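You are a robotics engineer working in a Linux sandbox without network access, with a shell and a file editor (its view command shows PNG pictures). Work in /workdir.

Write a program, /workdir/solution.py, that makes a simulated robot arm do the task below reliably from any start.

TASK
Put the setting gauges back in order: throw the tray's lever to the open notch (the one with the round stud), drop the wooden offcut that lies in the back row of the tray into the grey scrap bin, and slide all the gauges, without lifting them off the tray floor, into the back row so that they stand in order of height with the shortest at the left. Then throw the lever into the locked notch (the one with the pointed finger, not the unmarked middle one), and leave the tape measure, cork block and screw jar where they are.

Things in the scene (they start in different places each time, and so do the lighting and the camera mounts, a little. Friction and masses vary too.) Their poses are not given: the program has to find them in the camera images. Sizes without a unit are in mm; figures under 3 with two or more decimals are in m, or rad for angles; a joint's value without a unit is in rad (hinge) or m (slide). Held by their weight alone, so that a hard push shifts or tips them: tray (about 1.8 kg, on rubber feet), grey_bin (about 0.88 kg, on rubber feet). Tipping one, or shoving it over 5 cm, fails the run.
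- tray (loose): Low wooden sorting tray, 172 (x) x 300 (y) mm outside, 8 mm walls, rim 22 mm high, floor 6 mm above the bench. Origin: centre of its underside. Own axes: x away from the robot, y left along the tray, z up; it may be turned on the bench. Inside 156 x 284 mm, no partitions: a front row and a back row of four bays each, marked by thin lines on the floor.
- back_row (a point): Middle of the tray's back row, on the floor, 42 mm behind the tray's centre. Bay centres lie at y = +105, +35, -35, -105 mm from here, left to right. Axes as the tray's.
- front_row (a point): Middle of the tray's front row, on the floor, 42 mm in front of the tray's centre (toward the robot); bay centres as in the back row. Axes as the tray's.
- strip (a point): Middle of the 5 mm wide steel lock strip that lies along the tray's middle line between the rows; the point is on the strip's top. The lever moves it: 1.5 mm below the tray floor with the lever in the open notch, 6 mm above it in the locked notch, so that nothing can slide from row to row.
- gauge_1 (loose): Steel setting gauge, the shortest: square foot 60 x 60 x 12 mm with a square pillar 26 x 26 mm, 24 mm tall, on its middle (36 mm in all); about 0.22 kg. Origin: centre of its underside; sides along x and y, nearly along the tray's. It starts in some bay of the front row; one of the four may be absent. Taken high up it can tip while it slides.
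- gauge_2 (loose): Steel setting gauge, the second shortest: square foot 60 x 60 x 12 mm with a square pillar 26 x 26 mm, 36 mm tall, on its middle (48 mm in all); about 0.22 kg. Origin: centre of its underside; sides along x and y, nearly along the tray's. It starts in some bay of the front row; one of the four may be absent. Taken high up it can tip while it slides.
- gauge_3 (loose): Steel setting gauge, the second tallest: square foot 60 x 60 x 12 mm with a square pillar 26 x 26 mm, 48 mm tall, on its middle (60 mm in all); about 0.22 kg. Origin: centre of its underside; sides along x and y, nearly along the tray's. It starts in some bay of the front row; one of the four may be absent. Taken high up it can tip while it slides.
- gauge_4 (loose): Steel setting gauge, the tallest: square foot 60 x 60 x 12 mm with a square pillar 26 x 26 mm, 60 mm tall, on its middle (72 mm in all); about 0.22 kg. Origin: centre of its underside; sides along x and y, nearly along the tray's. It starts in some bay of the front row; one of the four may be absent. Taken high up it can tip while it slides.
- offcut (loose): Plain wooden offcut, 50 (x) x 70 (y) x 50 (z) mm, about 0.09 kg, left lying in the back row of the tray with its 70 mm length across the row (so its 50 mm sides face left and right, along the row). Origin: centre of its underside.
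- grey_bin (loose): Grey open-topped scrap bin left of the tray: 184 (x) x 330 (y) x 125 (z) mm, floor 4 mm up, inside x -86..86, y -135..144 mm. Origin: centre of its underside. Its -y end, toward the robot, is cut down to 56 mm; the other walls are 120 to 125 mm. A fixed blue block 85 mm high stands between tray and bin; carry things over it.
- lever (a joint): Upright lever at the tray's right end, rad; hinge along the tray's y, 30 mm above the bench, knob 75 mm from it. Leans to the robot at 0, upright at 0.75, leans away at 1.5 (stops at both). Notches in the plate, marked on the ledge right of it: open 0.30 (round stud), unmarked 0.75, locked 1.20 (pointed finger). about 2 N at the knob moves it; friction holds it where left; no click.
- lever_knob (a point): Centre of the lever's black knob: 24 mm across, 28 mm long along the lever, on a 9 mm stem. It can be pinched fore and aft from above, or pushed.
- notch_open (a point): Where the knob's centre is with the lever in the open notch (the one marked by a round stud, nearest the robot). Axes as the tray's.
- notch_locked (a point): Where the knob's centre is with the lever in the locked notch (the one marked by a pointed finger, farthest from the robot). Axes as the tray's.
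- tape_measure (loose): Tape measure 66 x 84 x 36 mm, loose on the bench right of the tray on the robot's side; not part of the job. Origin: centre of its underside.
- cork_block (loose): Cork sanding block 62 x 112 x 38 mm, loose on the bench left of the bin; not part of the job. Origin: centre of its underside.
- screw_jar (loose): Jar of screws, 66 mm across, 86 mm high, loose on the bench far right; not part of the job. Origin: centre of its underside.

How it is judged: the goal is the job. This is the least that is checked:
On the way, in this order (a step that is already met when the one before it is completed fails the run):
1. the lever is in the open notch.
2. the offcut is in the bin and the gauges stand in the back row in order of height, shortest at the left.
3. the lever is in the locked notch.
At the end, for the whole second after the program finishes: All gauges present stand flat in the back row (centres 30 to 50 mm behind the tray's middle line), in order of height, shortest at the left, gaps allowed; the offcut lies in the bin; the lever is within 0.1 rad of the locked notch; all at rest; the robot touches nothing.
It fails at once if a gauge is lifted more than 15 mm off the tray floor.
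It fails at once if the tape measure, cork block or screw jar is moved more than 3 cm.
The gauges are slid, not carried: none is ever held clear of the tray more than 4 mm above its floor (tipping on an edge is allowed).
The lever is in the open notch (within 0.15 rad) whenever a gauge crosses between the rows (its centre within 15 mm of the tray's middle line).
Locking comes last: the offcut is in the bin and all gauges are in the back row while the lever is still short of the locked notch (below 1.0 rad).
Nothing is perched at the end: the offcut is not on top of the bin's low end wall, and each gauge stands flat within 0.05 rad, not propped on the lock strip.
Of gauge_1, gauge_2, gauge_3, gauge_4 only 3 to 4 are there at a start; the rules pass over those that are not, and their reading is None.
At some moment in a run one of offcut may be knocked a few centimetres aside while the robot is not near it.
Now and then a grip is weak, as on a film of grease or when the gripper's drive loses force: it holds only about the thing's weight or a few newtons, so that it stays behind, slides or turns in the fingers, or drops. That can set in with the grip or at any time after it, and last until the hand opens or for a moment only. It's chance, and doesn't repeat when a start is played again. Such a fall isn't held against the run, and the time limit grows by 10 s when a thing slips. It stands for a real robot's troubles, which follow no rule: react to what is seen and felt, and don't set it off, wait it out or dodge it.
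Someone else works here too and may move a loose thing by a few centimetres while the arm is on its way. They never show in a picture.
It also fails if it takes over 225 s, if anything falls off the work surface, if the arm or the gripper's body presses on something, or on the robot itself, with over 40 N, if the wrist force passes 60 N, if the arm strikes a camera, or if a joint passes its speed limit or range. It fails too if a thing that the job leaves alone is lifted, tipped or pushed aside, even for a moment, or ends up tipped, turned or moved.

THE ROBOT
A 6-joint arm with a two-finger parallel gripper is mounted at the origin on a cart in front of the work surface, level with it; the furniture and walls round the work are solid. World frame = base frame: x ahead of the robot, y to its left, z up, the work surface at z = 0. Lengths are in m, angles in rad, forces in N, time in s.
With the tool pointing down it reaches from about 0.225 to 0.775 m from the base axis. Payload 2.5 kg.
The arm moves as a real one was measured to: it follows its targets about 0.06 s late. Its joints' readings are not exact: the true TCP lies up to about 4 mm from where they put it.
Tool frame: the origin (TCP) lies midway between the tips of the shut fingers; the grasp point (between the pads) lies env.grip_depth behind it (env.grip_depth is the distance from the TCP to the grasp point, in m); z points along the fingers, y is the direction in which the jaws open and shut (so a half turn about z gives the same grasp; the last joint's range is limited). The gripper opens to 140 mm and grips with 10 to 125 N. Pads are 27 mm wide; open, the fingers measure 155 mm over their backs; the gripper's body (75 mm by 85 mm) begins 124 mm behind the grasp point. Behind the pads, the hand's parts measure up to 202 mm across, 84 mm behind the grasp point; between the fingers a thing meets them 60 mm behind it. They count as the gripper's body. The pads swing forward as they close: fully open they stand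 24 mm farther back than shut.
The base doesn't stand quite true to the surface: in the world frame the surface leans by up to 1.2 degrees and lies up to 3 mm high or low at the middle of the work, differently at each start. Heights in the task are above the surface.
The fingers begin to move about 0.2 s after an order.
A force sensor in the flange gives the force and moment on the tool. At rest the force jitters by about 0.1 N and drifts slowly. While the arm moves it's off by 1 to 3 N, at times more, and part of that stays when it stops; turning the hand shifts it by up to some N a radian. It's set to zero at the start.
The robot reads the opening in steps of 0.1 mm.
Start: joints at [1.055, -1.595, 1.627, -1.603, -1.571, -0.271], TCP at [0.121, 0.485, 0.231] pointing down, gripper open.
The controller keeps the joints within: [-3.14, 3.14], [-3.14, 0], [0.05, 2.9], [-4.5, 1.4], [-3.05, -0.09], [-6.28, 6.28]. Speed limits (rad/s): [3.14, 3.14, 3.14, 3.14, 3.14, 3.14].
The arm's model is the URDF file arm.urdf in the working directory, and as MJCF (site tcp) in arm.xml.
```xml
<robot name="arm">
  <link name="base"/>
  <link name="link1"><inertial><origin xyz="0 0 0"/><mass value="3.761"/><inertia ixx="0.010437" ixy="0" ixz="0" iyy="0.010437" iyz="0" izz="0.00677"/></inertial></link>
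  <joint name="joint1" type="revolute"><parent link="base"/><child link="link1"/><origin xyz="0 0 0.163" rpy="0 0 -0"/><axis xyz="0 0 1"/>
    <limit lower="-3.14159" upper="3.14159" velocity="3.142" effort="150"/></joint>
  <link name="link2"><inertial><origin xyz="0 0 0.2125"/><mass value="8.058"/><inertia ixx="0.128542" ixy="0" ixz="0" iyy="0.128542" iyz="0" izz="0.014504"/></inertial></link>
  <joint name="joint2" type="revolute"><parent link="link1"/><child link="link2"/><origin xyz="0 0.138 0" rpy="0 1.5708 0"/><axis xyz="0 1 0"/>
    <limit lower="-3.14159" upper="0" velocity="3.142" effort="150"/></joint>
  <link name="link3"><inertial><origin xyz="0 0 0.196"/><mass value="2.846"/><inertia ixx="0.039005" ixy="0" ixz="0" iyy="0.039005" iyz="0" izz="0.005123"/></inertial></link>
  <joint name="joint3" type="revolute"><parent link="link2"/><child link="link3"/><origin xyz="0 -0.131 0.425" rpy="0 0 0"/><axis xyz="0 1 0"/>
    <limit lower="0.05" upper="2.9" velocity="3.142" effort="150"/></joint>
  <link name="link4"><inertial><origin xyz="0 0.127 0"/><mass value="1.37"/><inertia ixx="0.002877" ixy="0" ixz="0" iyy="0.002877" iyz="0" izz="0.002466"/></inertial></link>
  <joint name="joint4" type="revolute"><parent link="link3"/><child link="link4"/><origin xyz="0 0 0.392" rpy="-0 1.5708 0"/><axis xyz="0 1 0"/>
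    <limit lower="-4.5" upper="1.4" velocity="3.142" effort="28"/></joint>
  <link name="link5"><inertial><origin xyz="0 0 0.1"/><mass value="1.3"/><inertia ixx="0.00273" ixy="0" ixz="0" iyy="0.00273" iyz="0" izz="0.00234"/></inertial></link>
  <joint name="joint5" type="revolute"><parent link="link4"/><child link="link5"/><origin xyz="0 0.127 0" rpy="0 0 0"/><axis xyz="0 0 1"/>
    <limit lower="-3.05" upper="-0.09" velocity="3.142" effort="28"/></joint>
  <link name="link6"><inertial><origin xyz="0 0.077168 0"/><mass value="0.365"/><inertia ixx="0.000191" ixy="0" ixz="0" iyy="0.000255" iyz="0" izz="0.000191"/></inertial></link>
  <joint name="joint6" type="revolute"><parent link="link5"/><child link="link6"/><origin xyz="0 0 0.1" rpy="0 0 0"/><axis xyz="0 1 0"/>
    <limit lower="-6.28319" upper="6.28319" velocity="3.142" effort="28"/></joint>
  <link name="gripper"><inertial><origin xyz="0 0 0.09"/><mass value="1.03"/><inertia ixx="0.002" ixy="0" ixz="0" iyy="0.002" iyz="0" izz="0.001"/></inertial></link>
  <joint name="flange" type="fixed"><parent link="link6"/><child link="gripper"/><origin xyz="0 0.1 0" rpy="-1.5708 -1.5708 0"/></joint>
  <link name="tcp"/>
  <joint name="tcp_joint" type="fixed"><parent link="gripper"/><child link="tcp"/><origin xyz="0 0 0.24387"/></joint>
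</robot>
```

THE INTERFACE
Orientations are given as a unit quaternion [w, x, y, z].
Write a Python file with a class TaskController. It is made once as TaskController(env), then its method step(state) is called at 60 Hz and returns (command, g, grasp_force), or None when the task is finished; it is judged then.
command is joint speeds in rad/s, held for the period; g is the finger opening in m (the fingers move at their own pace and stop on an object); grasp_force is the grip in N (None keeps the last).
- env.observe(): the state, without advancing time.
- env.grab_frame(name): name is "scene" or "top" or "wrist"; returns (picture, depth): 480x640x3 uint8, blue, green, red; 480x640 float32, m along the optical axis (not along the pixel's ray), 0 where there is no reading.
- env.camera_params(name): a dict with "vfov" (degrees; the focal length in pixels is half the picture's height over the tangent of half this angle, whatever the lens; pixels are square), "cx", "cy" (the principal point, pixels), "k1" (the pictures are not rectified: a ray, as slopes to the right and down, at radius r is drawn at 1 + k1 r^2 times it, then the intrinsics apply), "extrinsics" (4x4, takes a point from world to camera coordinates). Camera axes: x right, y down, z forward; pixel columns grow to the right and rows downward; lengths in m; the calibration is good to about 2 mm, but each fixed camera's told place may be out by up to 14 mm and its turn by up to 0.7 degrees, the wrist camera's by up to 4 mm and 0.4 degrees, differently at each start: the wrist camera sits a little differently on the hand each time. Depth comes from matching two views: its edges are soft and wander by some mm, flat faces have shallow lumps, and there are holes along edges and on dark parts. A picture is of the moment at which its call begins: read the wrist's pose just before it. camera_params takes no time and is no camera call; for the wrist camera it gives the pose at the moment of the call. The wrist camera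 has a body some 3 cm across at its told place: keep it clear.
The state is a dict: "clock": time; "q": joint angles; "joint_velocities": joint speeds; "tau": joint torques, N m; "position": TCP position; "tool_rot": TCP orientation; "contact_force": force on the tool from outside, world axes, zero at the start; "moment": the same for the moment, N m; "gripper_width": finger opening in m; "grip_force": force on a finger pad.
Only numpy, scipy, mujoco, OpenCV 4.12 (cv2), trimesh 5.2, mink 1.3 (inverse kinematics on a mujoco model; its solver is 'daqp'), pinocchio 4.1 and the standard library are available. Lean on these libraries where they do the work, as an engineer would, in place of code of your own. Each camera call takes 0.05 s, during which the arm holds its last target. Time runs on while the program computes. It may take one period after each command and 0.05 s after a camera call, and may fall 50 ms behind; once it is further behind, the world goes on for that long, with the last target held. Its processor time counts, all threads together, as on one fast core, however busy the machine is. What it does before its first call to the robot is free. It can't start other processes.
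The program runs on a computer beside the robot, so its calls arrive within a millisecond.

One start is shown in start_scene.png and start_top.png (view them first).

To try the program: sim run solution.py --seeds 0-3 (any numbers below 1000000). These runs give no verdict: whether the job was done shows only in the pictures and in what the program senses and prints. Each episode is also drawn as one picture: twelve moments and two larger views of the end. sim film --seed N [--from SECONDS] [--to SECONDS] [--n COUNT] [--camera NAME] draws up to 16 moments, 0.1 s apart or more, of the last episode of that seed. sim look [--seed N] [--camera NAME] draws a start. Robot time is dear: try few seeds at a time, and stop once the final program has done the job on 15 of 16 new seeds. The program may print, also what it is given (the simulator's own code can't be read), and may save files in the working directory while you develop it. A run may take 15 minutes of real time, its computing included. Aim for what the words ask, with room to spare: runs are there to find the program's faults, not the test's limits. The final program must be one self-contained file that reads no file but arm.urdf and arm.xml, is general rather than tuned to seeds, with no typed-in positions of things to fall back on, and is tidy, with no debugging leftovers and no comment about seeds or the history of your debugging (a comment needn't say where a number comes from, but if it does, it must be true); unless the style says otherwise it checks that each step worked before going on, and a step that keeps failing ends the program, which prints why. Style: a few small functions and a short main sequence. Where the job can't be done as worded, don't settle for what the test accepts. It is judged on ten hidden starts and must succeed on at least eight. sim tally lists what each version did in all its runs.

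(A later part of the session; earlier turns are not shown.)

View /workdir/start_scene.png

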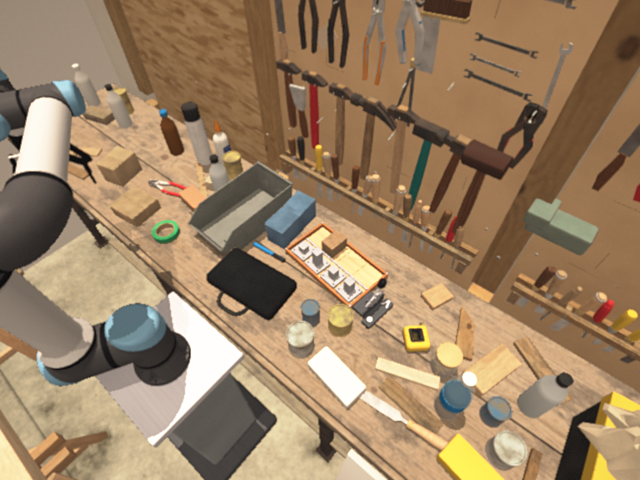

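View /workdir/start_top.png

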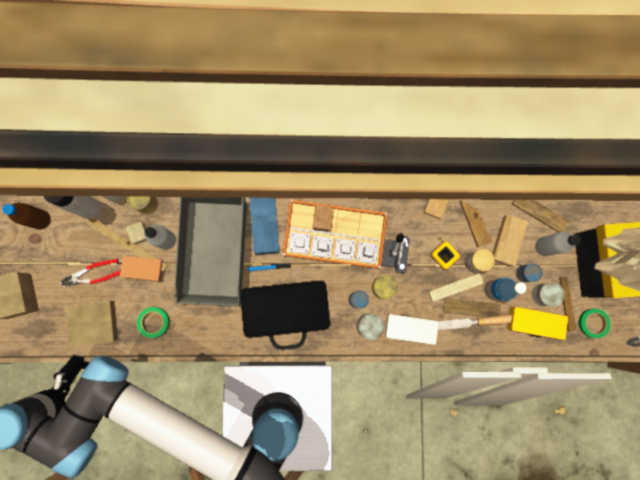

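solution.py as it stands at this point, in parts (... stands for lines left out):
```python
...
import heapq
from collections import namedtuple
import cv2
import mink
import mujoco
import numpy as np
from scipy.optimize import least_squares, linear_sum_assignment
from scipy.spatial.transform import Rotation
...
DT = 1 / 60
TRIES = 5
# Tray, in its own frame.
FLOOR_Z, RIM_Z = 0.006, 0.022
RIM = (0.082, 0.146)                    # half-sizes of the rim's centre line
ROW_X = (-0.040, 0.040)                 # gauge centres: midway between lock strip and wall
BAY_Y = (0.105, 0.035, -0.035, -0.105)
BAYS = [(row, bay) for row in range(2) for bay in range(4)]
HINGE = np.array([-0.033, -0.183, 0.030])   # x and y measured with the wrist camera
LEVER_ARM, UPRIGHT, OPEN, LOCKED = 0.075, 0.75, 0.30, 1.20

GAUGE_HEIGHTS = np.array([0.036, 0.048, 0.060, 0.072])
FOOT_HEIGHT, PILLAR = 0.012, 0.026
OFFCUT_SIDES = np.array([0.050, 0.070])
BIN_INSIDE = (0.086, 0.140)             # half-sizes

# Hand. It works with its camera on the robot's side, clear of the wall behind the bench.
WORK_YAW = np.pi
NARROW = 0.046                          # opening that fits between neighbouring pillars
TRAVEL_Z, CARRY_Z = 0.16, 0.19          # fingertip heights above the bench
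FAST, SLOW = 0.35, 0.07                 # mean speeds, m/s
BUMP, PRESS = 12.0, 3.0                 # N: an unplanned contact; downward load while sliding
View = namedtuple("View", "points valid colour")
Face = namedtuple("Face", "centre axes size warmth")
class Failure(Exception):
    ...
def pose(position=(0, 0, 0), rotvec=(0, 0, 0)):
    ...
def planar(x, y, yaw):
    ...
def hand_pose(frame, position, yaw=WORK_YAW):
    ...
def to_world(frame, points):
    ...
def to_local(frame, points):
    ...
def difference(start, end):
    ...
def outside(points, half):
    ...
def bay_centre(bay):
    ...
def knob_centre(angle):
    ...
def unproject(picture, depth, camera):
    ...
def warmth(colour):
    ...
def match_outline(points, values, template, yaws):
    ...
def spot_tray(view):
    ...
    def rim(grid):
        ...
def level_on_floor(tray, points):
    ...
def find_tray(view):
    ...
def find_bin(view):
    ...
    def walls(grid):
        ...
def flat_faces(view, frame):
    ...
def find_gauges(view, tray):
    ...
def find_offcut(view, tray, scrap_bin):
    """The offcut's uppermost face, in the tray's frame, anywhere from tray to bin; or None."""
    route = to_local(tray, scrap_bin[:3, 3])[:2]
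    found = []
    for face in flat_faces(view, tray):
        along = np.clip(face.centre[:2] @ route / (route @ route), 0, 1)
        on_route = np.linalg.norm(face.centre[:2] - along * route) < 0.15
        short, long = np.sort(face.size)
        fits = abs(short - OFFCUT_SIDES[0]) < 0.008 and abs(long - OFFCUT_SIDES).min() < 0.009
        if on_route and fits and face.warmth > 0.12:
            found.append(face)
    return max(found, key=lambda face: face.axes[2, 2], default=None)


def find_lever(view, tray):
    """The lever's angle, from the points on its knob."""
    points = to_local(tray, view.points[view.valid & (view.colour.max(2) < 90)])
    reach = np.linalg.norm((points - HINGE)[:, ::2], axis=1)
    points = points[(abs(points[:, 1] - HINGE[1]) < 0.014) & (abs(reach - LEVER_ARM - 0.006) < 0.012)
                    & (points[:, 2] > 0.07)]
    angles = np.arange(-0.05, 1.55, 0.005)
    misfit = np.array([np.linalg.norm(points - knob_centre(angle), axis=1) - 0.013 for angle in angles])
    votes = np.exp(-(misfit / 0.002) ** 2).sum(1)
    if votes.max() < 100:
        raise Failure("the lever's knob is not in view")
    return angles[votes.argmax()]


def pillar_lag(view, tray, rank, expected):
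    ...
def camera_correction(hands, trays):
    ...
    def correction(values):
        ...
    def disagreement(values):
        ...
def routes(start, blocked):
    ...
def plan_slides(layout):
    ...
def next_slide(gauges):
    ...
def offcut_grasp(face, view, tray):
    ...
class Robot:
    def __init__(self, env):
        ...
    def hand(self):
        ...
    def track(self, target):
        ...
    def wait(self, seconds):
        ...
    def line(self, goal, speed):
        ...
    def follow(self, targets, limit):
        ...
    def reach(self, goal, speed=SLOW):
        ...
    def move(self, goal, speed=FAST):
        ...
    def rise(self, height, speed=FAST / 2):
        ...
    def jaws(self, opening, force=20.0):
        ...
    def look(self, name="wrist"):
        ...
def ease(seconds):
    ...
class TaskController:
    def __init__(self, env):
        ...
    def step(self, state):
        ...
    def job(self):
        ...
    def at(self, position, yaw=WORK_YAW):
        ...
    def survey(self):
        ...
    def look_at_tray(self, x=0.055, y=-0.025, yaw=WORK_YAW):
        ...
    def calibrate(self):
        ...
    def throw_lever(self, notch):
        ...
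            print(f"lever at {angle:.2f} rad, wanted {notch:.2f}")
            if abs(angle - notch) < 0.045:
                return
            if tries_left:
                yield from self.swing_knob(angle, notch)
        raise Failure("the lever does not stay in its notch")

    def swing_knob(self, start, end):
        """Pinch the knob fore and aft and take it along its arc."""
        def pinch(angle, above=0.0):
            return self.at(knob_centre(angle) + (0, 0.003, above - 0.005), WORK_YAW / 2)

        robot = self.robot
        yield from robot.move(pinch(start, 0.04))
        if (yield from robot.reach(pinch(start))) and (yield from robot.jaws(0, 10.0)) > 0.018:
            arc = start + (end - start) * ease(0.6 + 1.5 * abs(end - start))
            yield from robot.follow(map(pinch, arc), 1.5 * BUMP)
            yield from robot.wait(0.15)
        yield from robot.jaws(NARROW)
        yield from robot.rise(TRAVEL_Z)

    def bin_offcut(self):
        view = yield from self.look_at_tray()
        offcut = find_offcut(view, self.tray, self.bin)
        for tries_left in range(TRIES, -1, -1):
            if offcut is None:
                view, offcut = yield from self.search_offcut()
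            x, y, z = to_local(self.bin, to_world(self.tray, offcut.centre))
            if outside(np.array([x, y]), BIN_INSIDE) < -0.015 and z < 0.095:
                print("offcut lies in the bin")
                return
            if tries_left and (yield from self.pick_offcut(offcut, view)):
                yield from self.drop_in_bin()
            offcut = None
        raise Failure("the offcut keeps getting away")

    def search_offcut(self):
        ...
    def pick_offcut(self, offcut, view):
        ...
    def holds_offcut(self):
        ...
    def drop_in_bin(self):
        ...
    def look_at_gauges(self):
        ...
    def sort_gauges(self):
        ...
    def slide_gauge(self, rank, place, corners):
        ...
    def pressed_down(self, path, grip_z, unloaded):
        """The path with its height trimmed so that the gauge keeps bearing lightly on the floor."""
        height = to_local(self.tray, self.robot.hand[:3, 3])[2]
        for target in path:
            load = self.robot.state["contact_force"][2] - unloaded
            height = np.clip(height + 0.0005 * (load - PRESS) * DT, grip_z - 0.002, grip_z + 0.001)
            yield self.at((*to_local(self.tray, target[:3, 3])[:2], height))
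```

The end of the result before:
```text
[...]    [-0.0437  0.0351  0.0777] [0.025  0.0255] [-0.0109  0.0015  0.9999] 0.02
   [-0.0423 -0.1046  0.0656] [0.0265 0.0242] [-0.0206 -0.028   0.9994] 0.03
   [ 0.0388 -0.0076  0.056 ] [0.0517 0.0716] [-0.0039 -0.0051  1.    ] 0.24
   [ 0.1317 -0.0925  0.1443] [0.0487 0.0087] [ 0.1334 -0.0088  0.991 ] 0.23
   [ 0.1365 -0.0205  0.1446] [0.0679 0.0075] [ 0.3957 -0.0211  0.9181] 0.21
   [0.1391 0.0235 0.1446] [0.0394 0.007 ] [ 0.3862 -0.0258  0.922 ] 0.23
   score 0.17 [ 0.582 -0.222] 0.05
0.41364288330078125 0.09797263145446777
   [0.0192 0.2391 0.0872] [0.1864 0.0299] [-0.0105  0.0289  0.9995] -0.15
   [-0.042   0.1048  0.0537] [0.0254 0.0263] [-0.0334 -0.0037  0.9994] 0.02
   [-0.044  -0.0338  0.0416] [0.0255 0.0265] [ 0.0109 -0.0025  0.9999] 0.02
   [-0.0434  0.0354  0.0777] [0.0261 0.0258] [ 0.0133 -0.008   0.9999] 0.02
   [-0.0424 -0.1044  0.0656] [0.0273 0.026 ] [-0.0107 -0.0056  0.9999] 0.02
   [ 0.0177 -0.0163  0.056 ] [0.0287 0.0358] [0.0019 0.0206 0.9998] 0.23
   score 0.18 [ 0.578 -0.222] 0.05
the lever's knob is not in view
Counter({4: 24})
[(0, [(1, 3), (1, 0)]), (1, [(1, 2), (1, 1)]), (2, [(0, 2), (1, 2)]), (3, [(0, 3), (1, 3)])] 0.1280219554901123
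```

```bash
cd /workdir; python - <<'E'
s=open('solution.py').read()
s=s.replace("and abs(long - OFFCUT_SIDES).min() < 0.009","and long < OFFCUT_SIDES[1] + 0.008")
open('solution.py','w').write(s)
E
cat > dev/patch.py <<'E'

import pickle, builtins
LOG=[];FR=[];CTX={}
def print(*a): builtins.print('%6.1f'%CTX['c'].robot.state['clock'],*a)
_unp=unproject
def unproject(p,d,c):
    k=CTX['c'];FR.append((p,d.astype(np.float32),c,k.robot.state['clock'],k.tray,k.robot.hand));return _unp(p,d,c)
_pl=pillar_lag
def pillar_lag(*a):
    r=_pl(*a);print('  lag %.1f'%(r*1e3));return r
_fg=find_gauges
def find_gauges(*a):
    r=_fg(*a);print('  ',{k+1:tuple((v*1e3).round(1).tolist()) for k,v in sorted(r.items())});return r
_cc=camera_correction
def camera_correction(*a):
    r=_cc(*a);print('  corr',(r[:2,3]*1e3).round(1),'tray',a[1][1][:3,3].round(3));return r
_TC=TaskController
class TaskController(_TC):
    def __init__(s,env):
        super().__init__(env);CTX['c']=s;s.id=int(abs(env.camera_params('top')['extrinsics'][0][3])*1e6)
    def step(s,st):
        r=super().step(st)
        if s.tray is not None: LOG.append(np.r_[st['clock'],to_local(s.tray,st['position']),st['contact_force'],st['gripper_width'],st['grip_force'],to_local(s.tray,s.robot.hand[:3,3])])
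        if r is None:
            print('id',s.id);pickle.dump((np.array(LOG),FR),open('/workdir/dev/log_%d.pkl'%s.id,'wb'))
        return r
E
cat solution.py dev/patch.py > dev/dbg.py; sim run dev/dbg.py --seeds 2
```

```text
seed 2: ran (75.43 s, 1.52 s of it while the program computed)
  peaks (forces smoothed over 0.04 s; joint_speed as a share of its limit): {'wrist_N': 19.99, 'joint_speed': 0.58}; upsets: ['grey_bin was moved 19 mm at 27.9 s', 'offcut knocked at 37.8 s']
  printed:
       8.3   corr [ 3.2 -1.4] tray [ 0.554 -0.214 -0.002]
       9.5 lever at 1.08 rad, wanted 0.30
      16.4 lever at 0.36 rad, wanted 0.30
      22.2 lever at 0.33 rad, wanted 0.30
      31.9 offcut lies in the bin
      33.5    {1: (-42.79999923706055, 35.20000076293945), 2: (-41.20000076293945, -34.5), 3: (-43.0, -104.0999984741211), 4: (-43.099998474121094, 104.19999694824219)}
      33.5 gauge 1: slide through (row, bay) [(1, 1), (1, 0)]
      37.4   lag 1.3
      38.7   lag 1.2
      40.9    {1: (39.79999923706055, 104.5), 2: (-41.0, -34.599998474121094), 3: (-42.900001525878906, -104.0999984741211), 4: (-43.20000076293945, 104.19999694824219)}
      40.9 gauge 2: slide through (row, bay) [(1, 2), (1, 1)]
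      44.8   lag 1.8
      46.1   lag 1.6
      48.1    {1: (39.900001525878906, 104.4000015258789), 2: (39.29999923706055, 35.5), 3: (-42.599998474121094, -103.9000015258789), 4: (-43.20000076293945, 104.5)}
      48.1 gauge 3: slide through (row, bay) [(1, 3), (1, 2)]
      52.1   lag 2.2
      53.4   lag 1.9
      55.2    {1: (39.900001525878906, 104.69999694824219), 2: (39.599998474121094, 35.29999923706055), 3: (38.900001525878906, -34.20000076293945), 4: (-43.400001525878906, 104.9000015258789)}
      55.2 gauge 4: slide through (row, bay) [(0, 3), (1, 3)]
      61.1   lag 1.6
      62.6   lag 1.5
      64.6    {1: (39.599998474121094, 104.30000305175781), 2: (39.29999923706055, 35.29999923706055), 3: (39.0, -34.099998474121094), 4: (39.29999923706055, -103.5999984741211)}
      64.6 gauges stand in order in the back row
      65.8 lever at 0.35 rad, wanted 1.20
      72.8 lever at 1.20 rad, wanted 1.20
      74.0    {1: (39.599998474121094, 104.30000305175781), 2: (39.70000076293945, 35.0), 3: (38.900001525878906, -34.099998474121094), 4: (39.900001525878906, -103.5)}
      74.0 done: offcut binned, gauges in order, lever locked
      74.0 id 77428
seed 2 drawn, picture: /workdir/pics/film_9_2.png
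1 run
```

View /workdir/pics/film_9_2.png

```bash
cd /workdir/dev; cat > plot.py <<'E'
import sys,pickle,numpy as np,cv2
L,FR=pickle.load(open('log_%s.pkl'%sys.argv[1],'rb'))
a,b=(float(x) for x in sys.argv[2:4]) if len(sys.argv)>2 else (0,L[-1,0])
L=L[(L[:,0]>=a)&(L[:,0]<=b)]
im=np.full((1000,1600,3),255,np.uint8);X=((L[:,0]-a)/(b-a)*1550+45)
def pl(k,cols,lo,hi,n):
    for v in np.linspace(lo,hi,5):
        y=int(k*245+235-(v-lo)/(hi-lo)*220);cv2.line(im,(45,y),(1600,y),(220,220,220));cv2.putText(im,'%g'%round(v,2),(0,y),0,.4,0)
    for c,co in zip(cols,[(0,0,255),(0,160,0),(255,0,0)]):
        cv2.polylines(im,[np.c_[X,k*245+235-np.clip((c-lo)/(hi-lo),0,1)*220].astype(np.int32)],False,co)
    cv2.putText(im,n,(60,k*245+25),0,.5,0)
pl(0,L[:,1:4].T*1e3,-200,200,'xyz');F=L[:,4:7]-np.median(L[:,4:7],0);pl(1,F.T,-20,20,'F');pl(2,[L[:,7]*1e3,L[:,8]],0,80,'w,grip');pl(3,[L[:,3]*1e3],24,30,'z')
for t in np.linspace(a,b,21):cv2.putText(im,'%.1f'%t,(int((t-a)/(b-a)*1550+35),995),0,.4,0)
cv2.imwrite('a.png',im)
E
python plot.py 77428 8 74
```

View /workdir/dev/a.png

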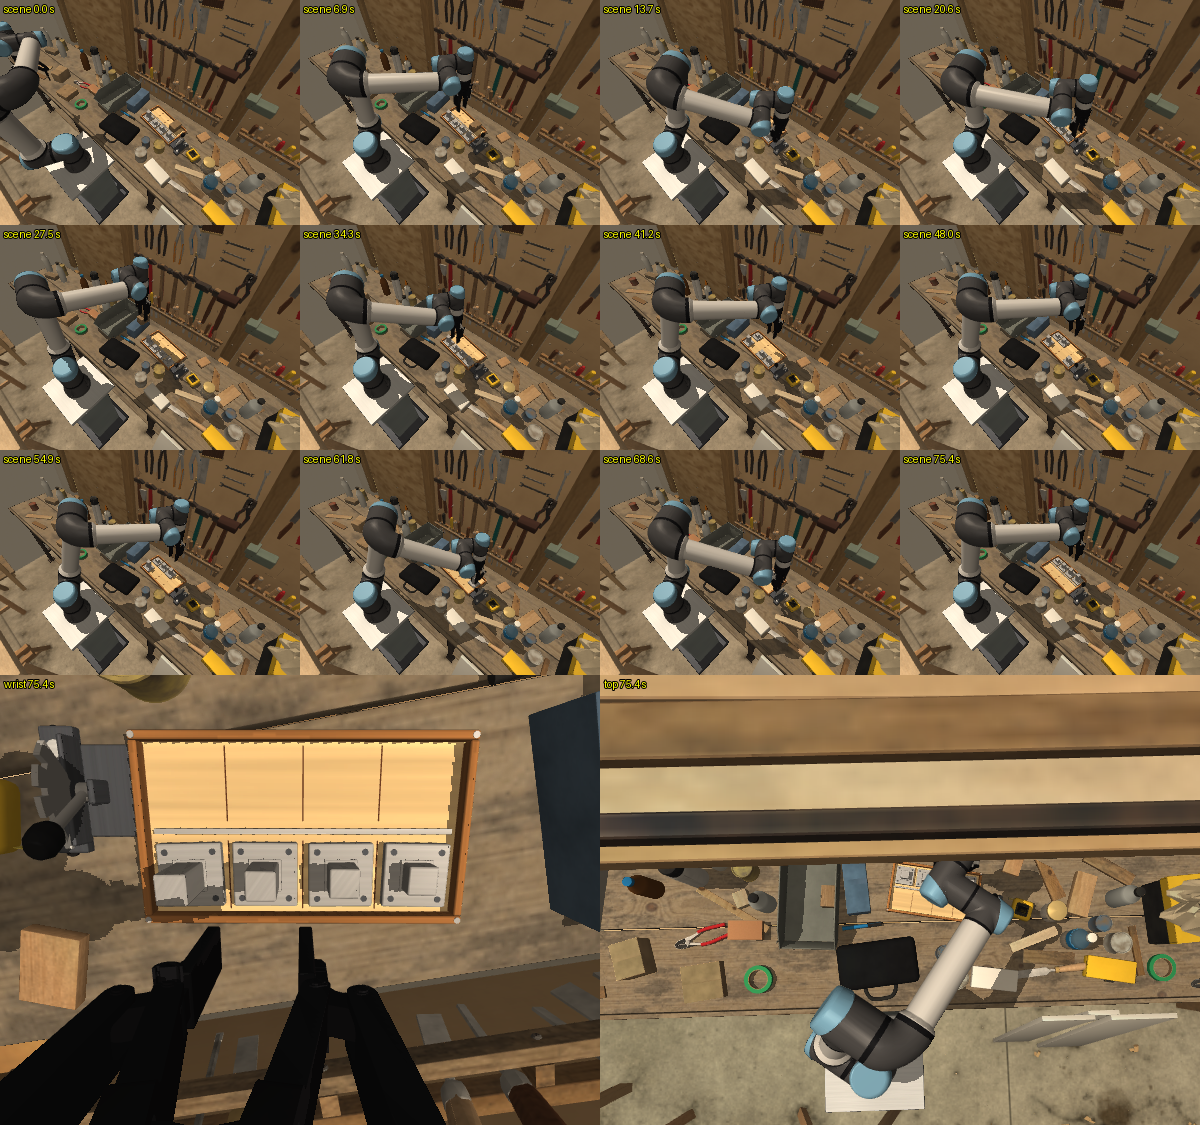

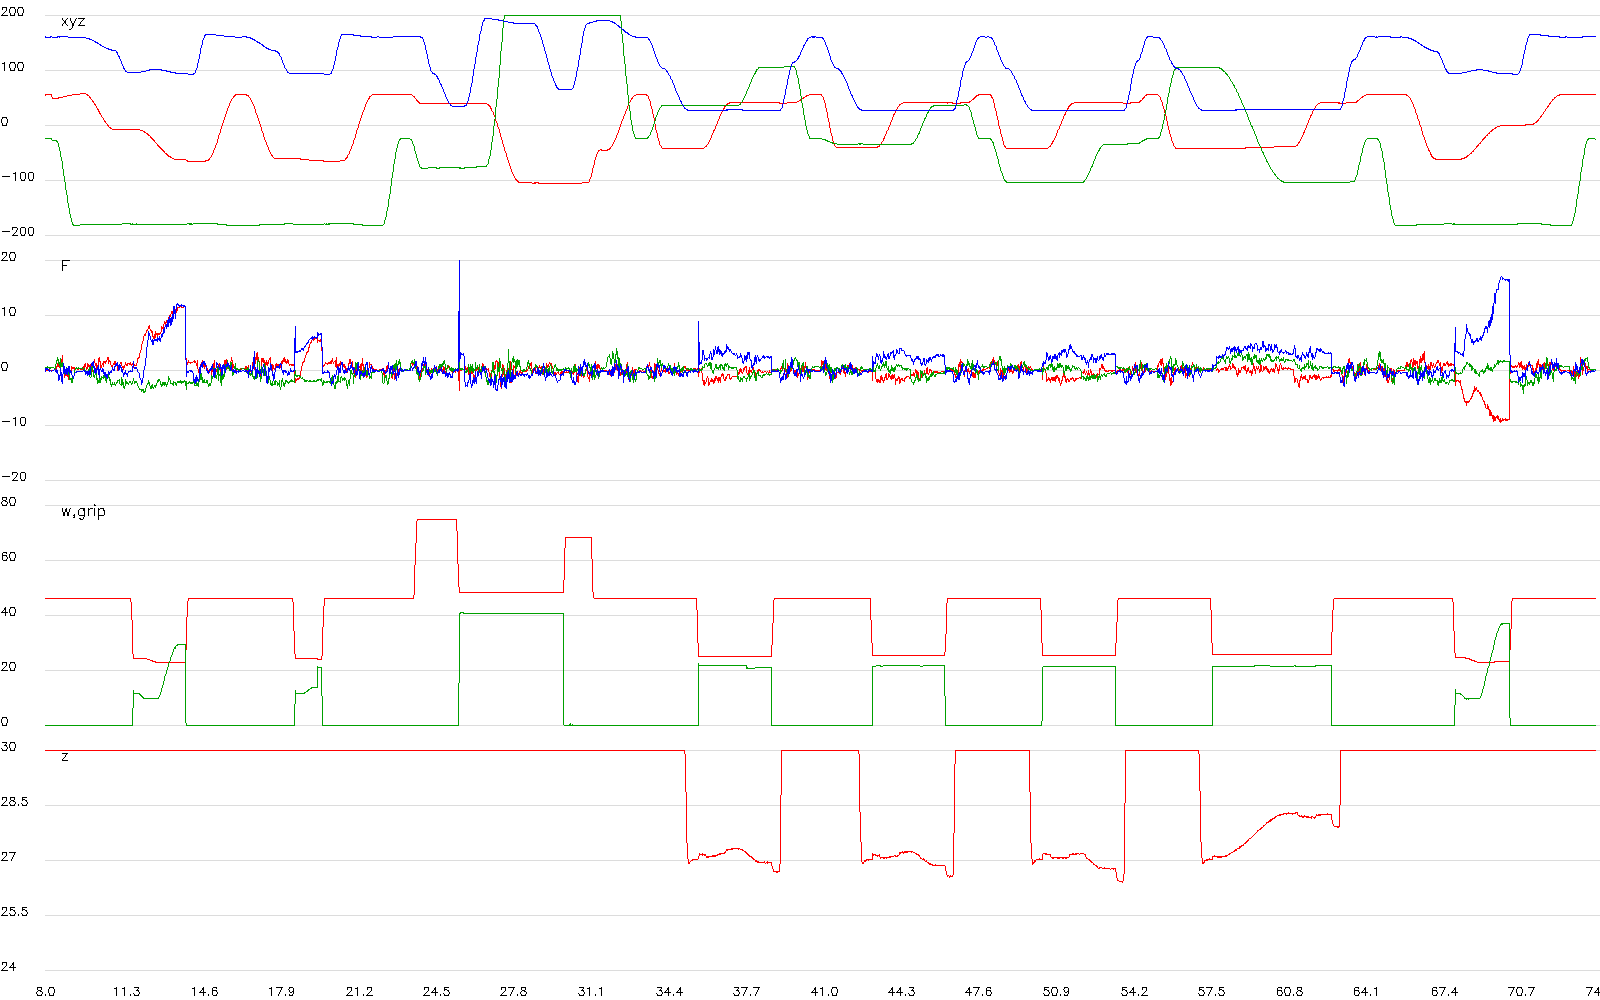

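```bash
cd /workdir; python - <<'E'
s=open('solution.py').read()
a=s.index('    def swing_knob');b=s.index('    def bin_offcut')
s=s[:a]+'''    def swing_knob(self, start, end):
        """Take the knob along its arc between the pads, fore and aft, with play for it to turn."""
        def astride(angle, above=0.0):
            return self.at(knob_centre(angle) + (0, 0.003, above - 0.005), WORK_YAW / 2)

        robot = self.robot
        end += np.sign(end - start) * KNOB_PLAY / LEVER_ARM
        yield from robot.move(astride(start, 0.04))
        if (yield from robot.reach(astride(start))):
            yield from robot.jaws(2 * (KNOB_RADIUS + KNOB_PLAY), 20.0)
            arc = start + (end - start) * ease(0.6 + 1.5 * abs(end - start))
            yield from robot.follow(map(astride, arc), BUMP)
            yield from robot.wait(0.15)
        yield from robot.jaws(NARROW)
        yield from robot.rise(TRAVEL_Z)

'''+s[b:]
s=s.replace("0.75, 0.30, 1.20\n","0.75, 0.30, 1.20\nKNOB_RADIUS, KNOB_PLAY = 0.013, 0.0015\n").replace("axis=1) - 0.013 for","axis=1) - KNOB_RADIUS for")
s=s.replace("grip_z - 0.002, grip_z + 0.001","grip_z - 0.003, grip_z + 0.001")
open('solution.py','w').write(s)
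E
cat > dev/lev.py <<'E'
def job(self):
    yield from self.survey(); yield from self.calibrate()
    for tgt in (-0.04,0.3,0.75,1.2,1.54,None):
        view=yield from self.look_at_tray(y=HINGE[1]-.025)
        a=find_lever(view,self.tray)
        P=to_local(self.tray,view.points[view.valid]);c=knob_centre(a);P=P[(np.linalg.norm(P-c,axis=1)<.017)&(P[:,2]>c[2]+.004)]
        f=least_squares(lambda v:np.linalg.norm(P-v,axis=1)-.013,c,loss='cauchy',f_scale=.001).x
        print('angle %.3f'%a,(f*1e3).round(1),'top',(np.percentile(P[:,2],97)*1e3).round(1))
        if tgt is not None: yield from self.swing_knob(a,tgt)
_TC.job=job
E
cat solution.py dev/patch.py dev/lev.py > dev/dbg.py; sim run dev/dbg.py --seeds 0-1; cd dev; python plot.py 83658
python - <<'E'
import pickle,cv2,numpy as np
L,FR=pickle.load(open('log_83658.pkl','rb'))
cv2.imwrite('b.png',np.hstack([cv2.resize((f[0][20:280,270:370].astype(float)*1.6).clip(0,255).astype(np.uint8),None,fx=2.6,fy=2.6) for f in FR[-6:]]))
E
```

View /workdir/dev/a.png

View /workdir/dev/b.png

```text
seed 0: ran (43.28 s, 0.83 s of it while the program computed)
  peaks (forces smoothed over 0.04 s; joint_speed as a share of its limit): {'wrist_N': 17.0, 'joint_speed': 0.58}; upsets: ['offcut knocked at 38.7 s']
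  printed:
       7.8   corr [ 2.7 -1.2] tray [ 0.579 -0.224  0.003]
       9.0 angle 1.210 [   1.2 -184.7   97.8] top 111.7
      16.7 angle -0.030 [ -88.1 -184.9   85.3] top 99.0
      22.9 angle 0.300 [ -68.  -184.6   99.7] top 113.4
      29.3 angle 0.725 [ -35.1 -184.8  106.9] top 119.8
      35.7 angle 1.210 [   1.  -184.4   97.9] top 112.0
      39.0 unexpected contact: backing off
      41.9 angle 1.420 [  14.1 -184.1   89.1] top 103.2
      41.9 done: offcut binned, gauges in order, lever locked
      41.9 id 83658
seed 1: ran (42.57 s, 0.92 s of it while the program computed)
  peaks (forces smoothed over 0.04 s; joint_speed as a share of its limit): {'wrist_N': 19.89, 'joint_speed': 0.58}; upsets: ['offcut knocked at 31.9 s']
  printed:
       7.7   corr [2.  2.6] tray [ 0.576 -0.226  0.001]
       8.9 angle 0.760 [ -32.1 -184.2  106.6] top 119.8
      15.9 angle -0.025 [ -87.9 -184.6   85.3] top 99.1
      19.0 unexpected contact: backing off
      21.8 angle 0.080 [ -82.  -184.    90.9] top 104.5
      28.5 angle 0.730 [ -34.7 -184.5  106.7] top 119.7
      34.9 angle 1.210 [   1.3 -184.4   97.9] top 111.8
      38.2 unexpected contact: backing off
      41.1 angle 1.425 [  14.5 -184.4   89. ] top 103.0
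      41.1 done: offcut binned, gauges in order, lever locked
      41.1 id 79828
seed 0 drawn, picture: /workdir/pics/film_11_0.png
seed 1 drawn, picture: /workdir/pics/film_11_1.png
2 run
```

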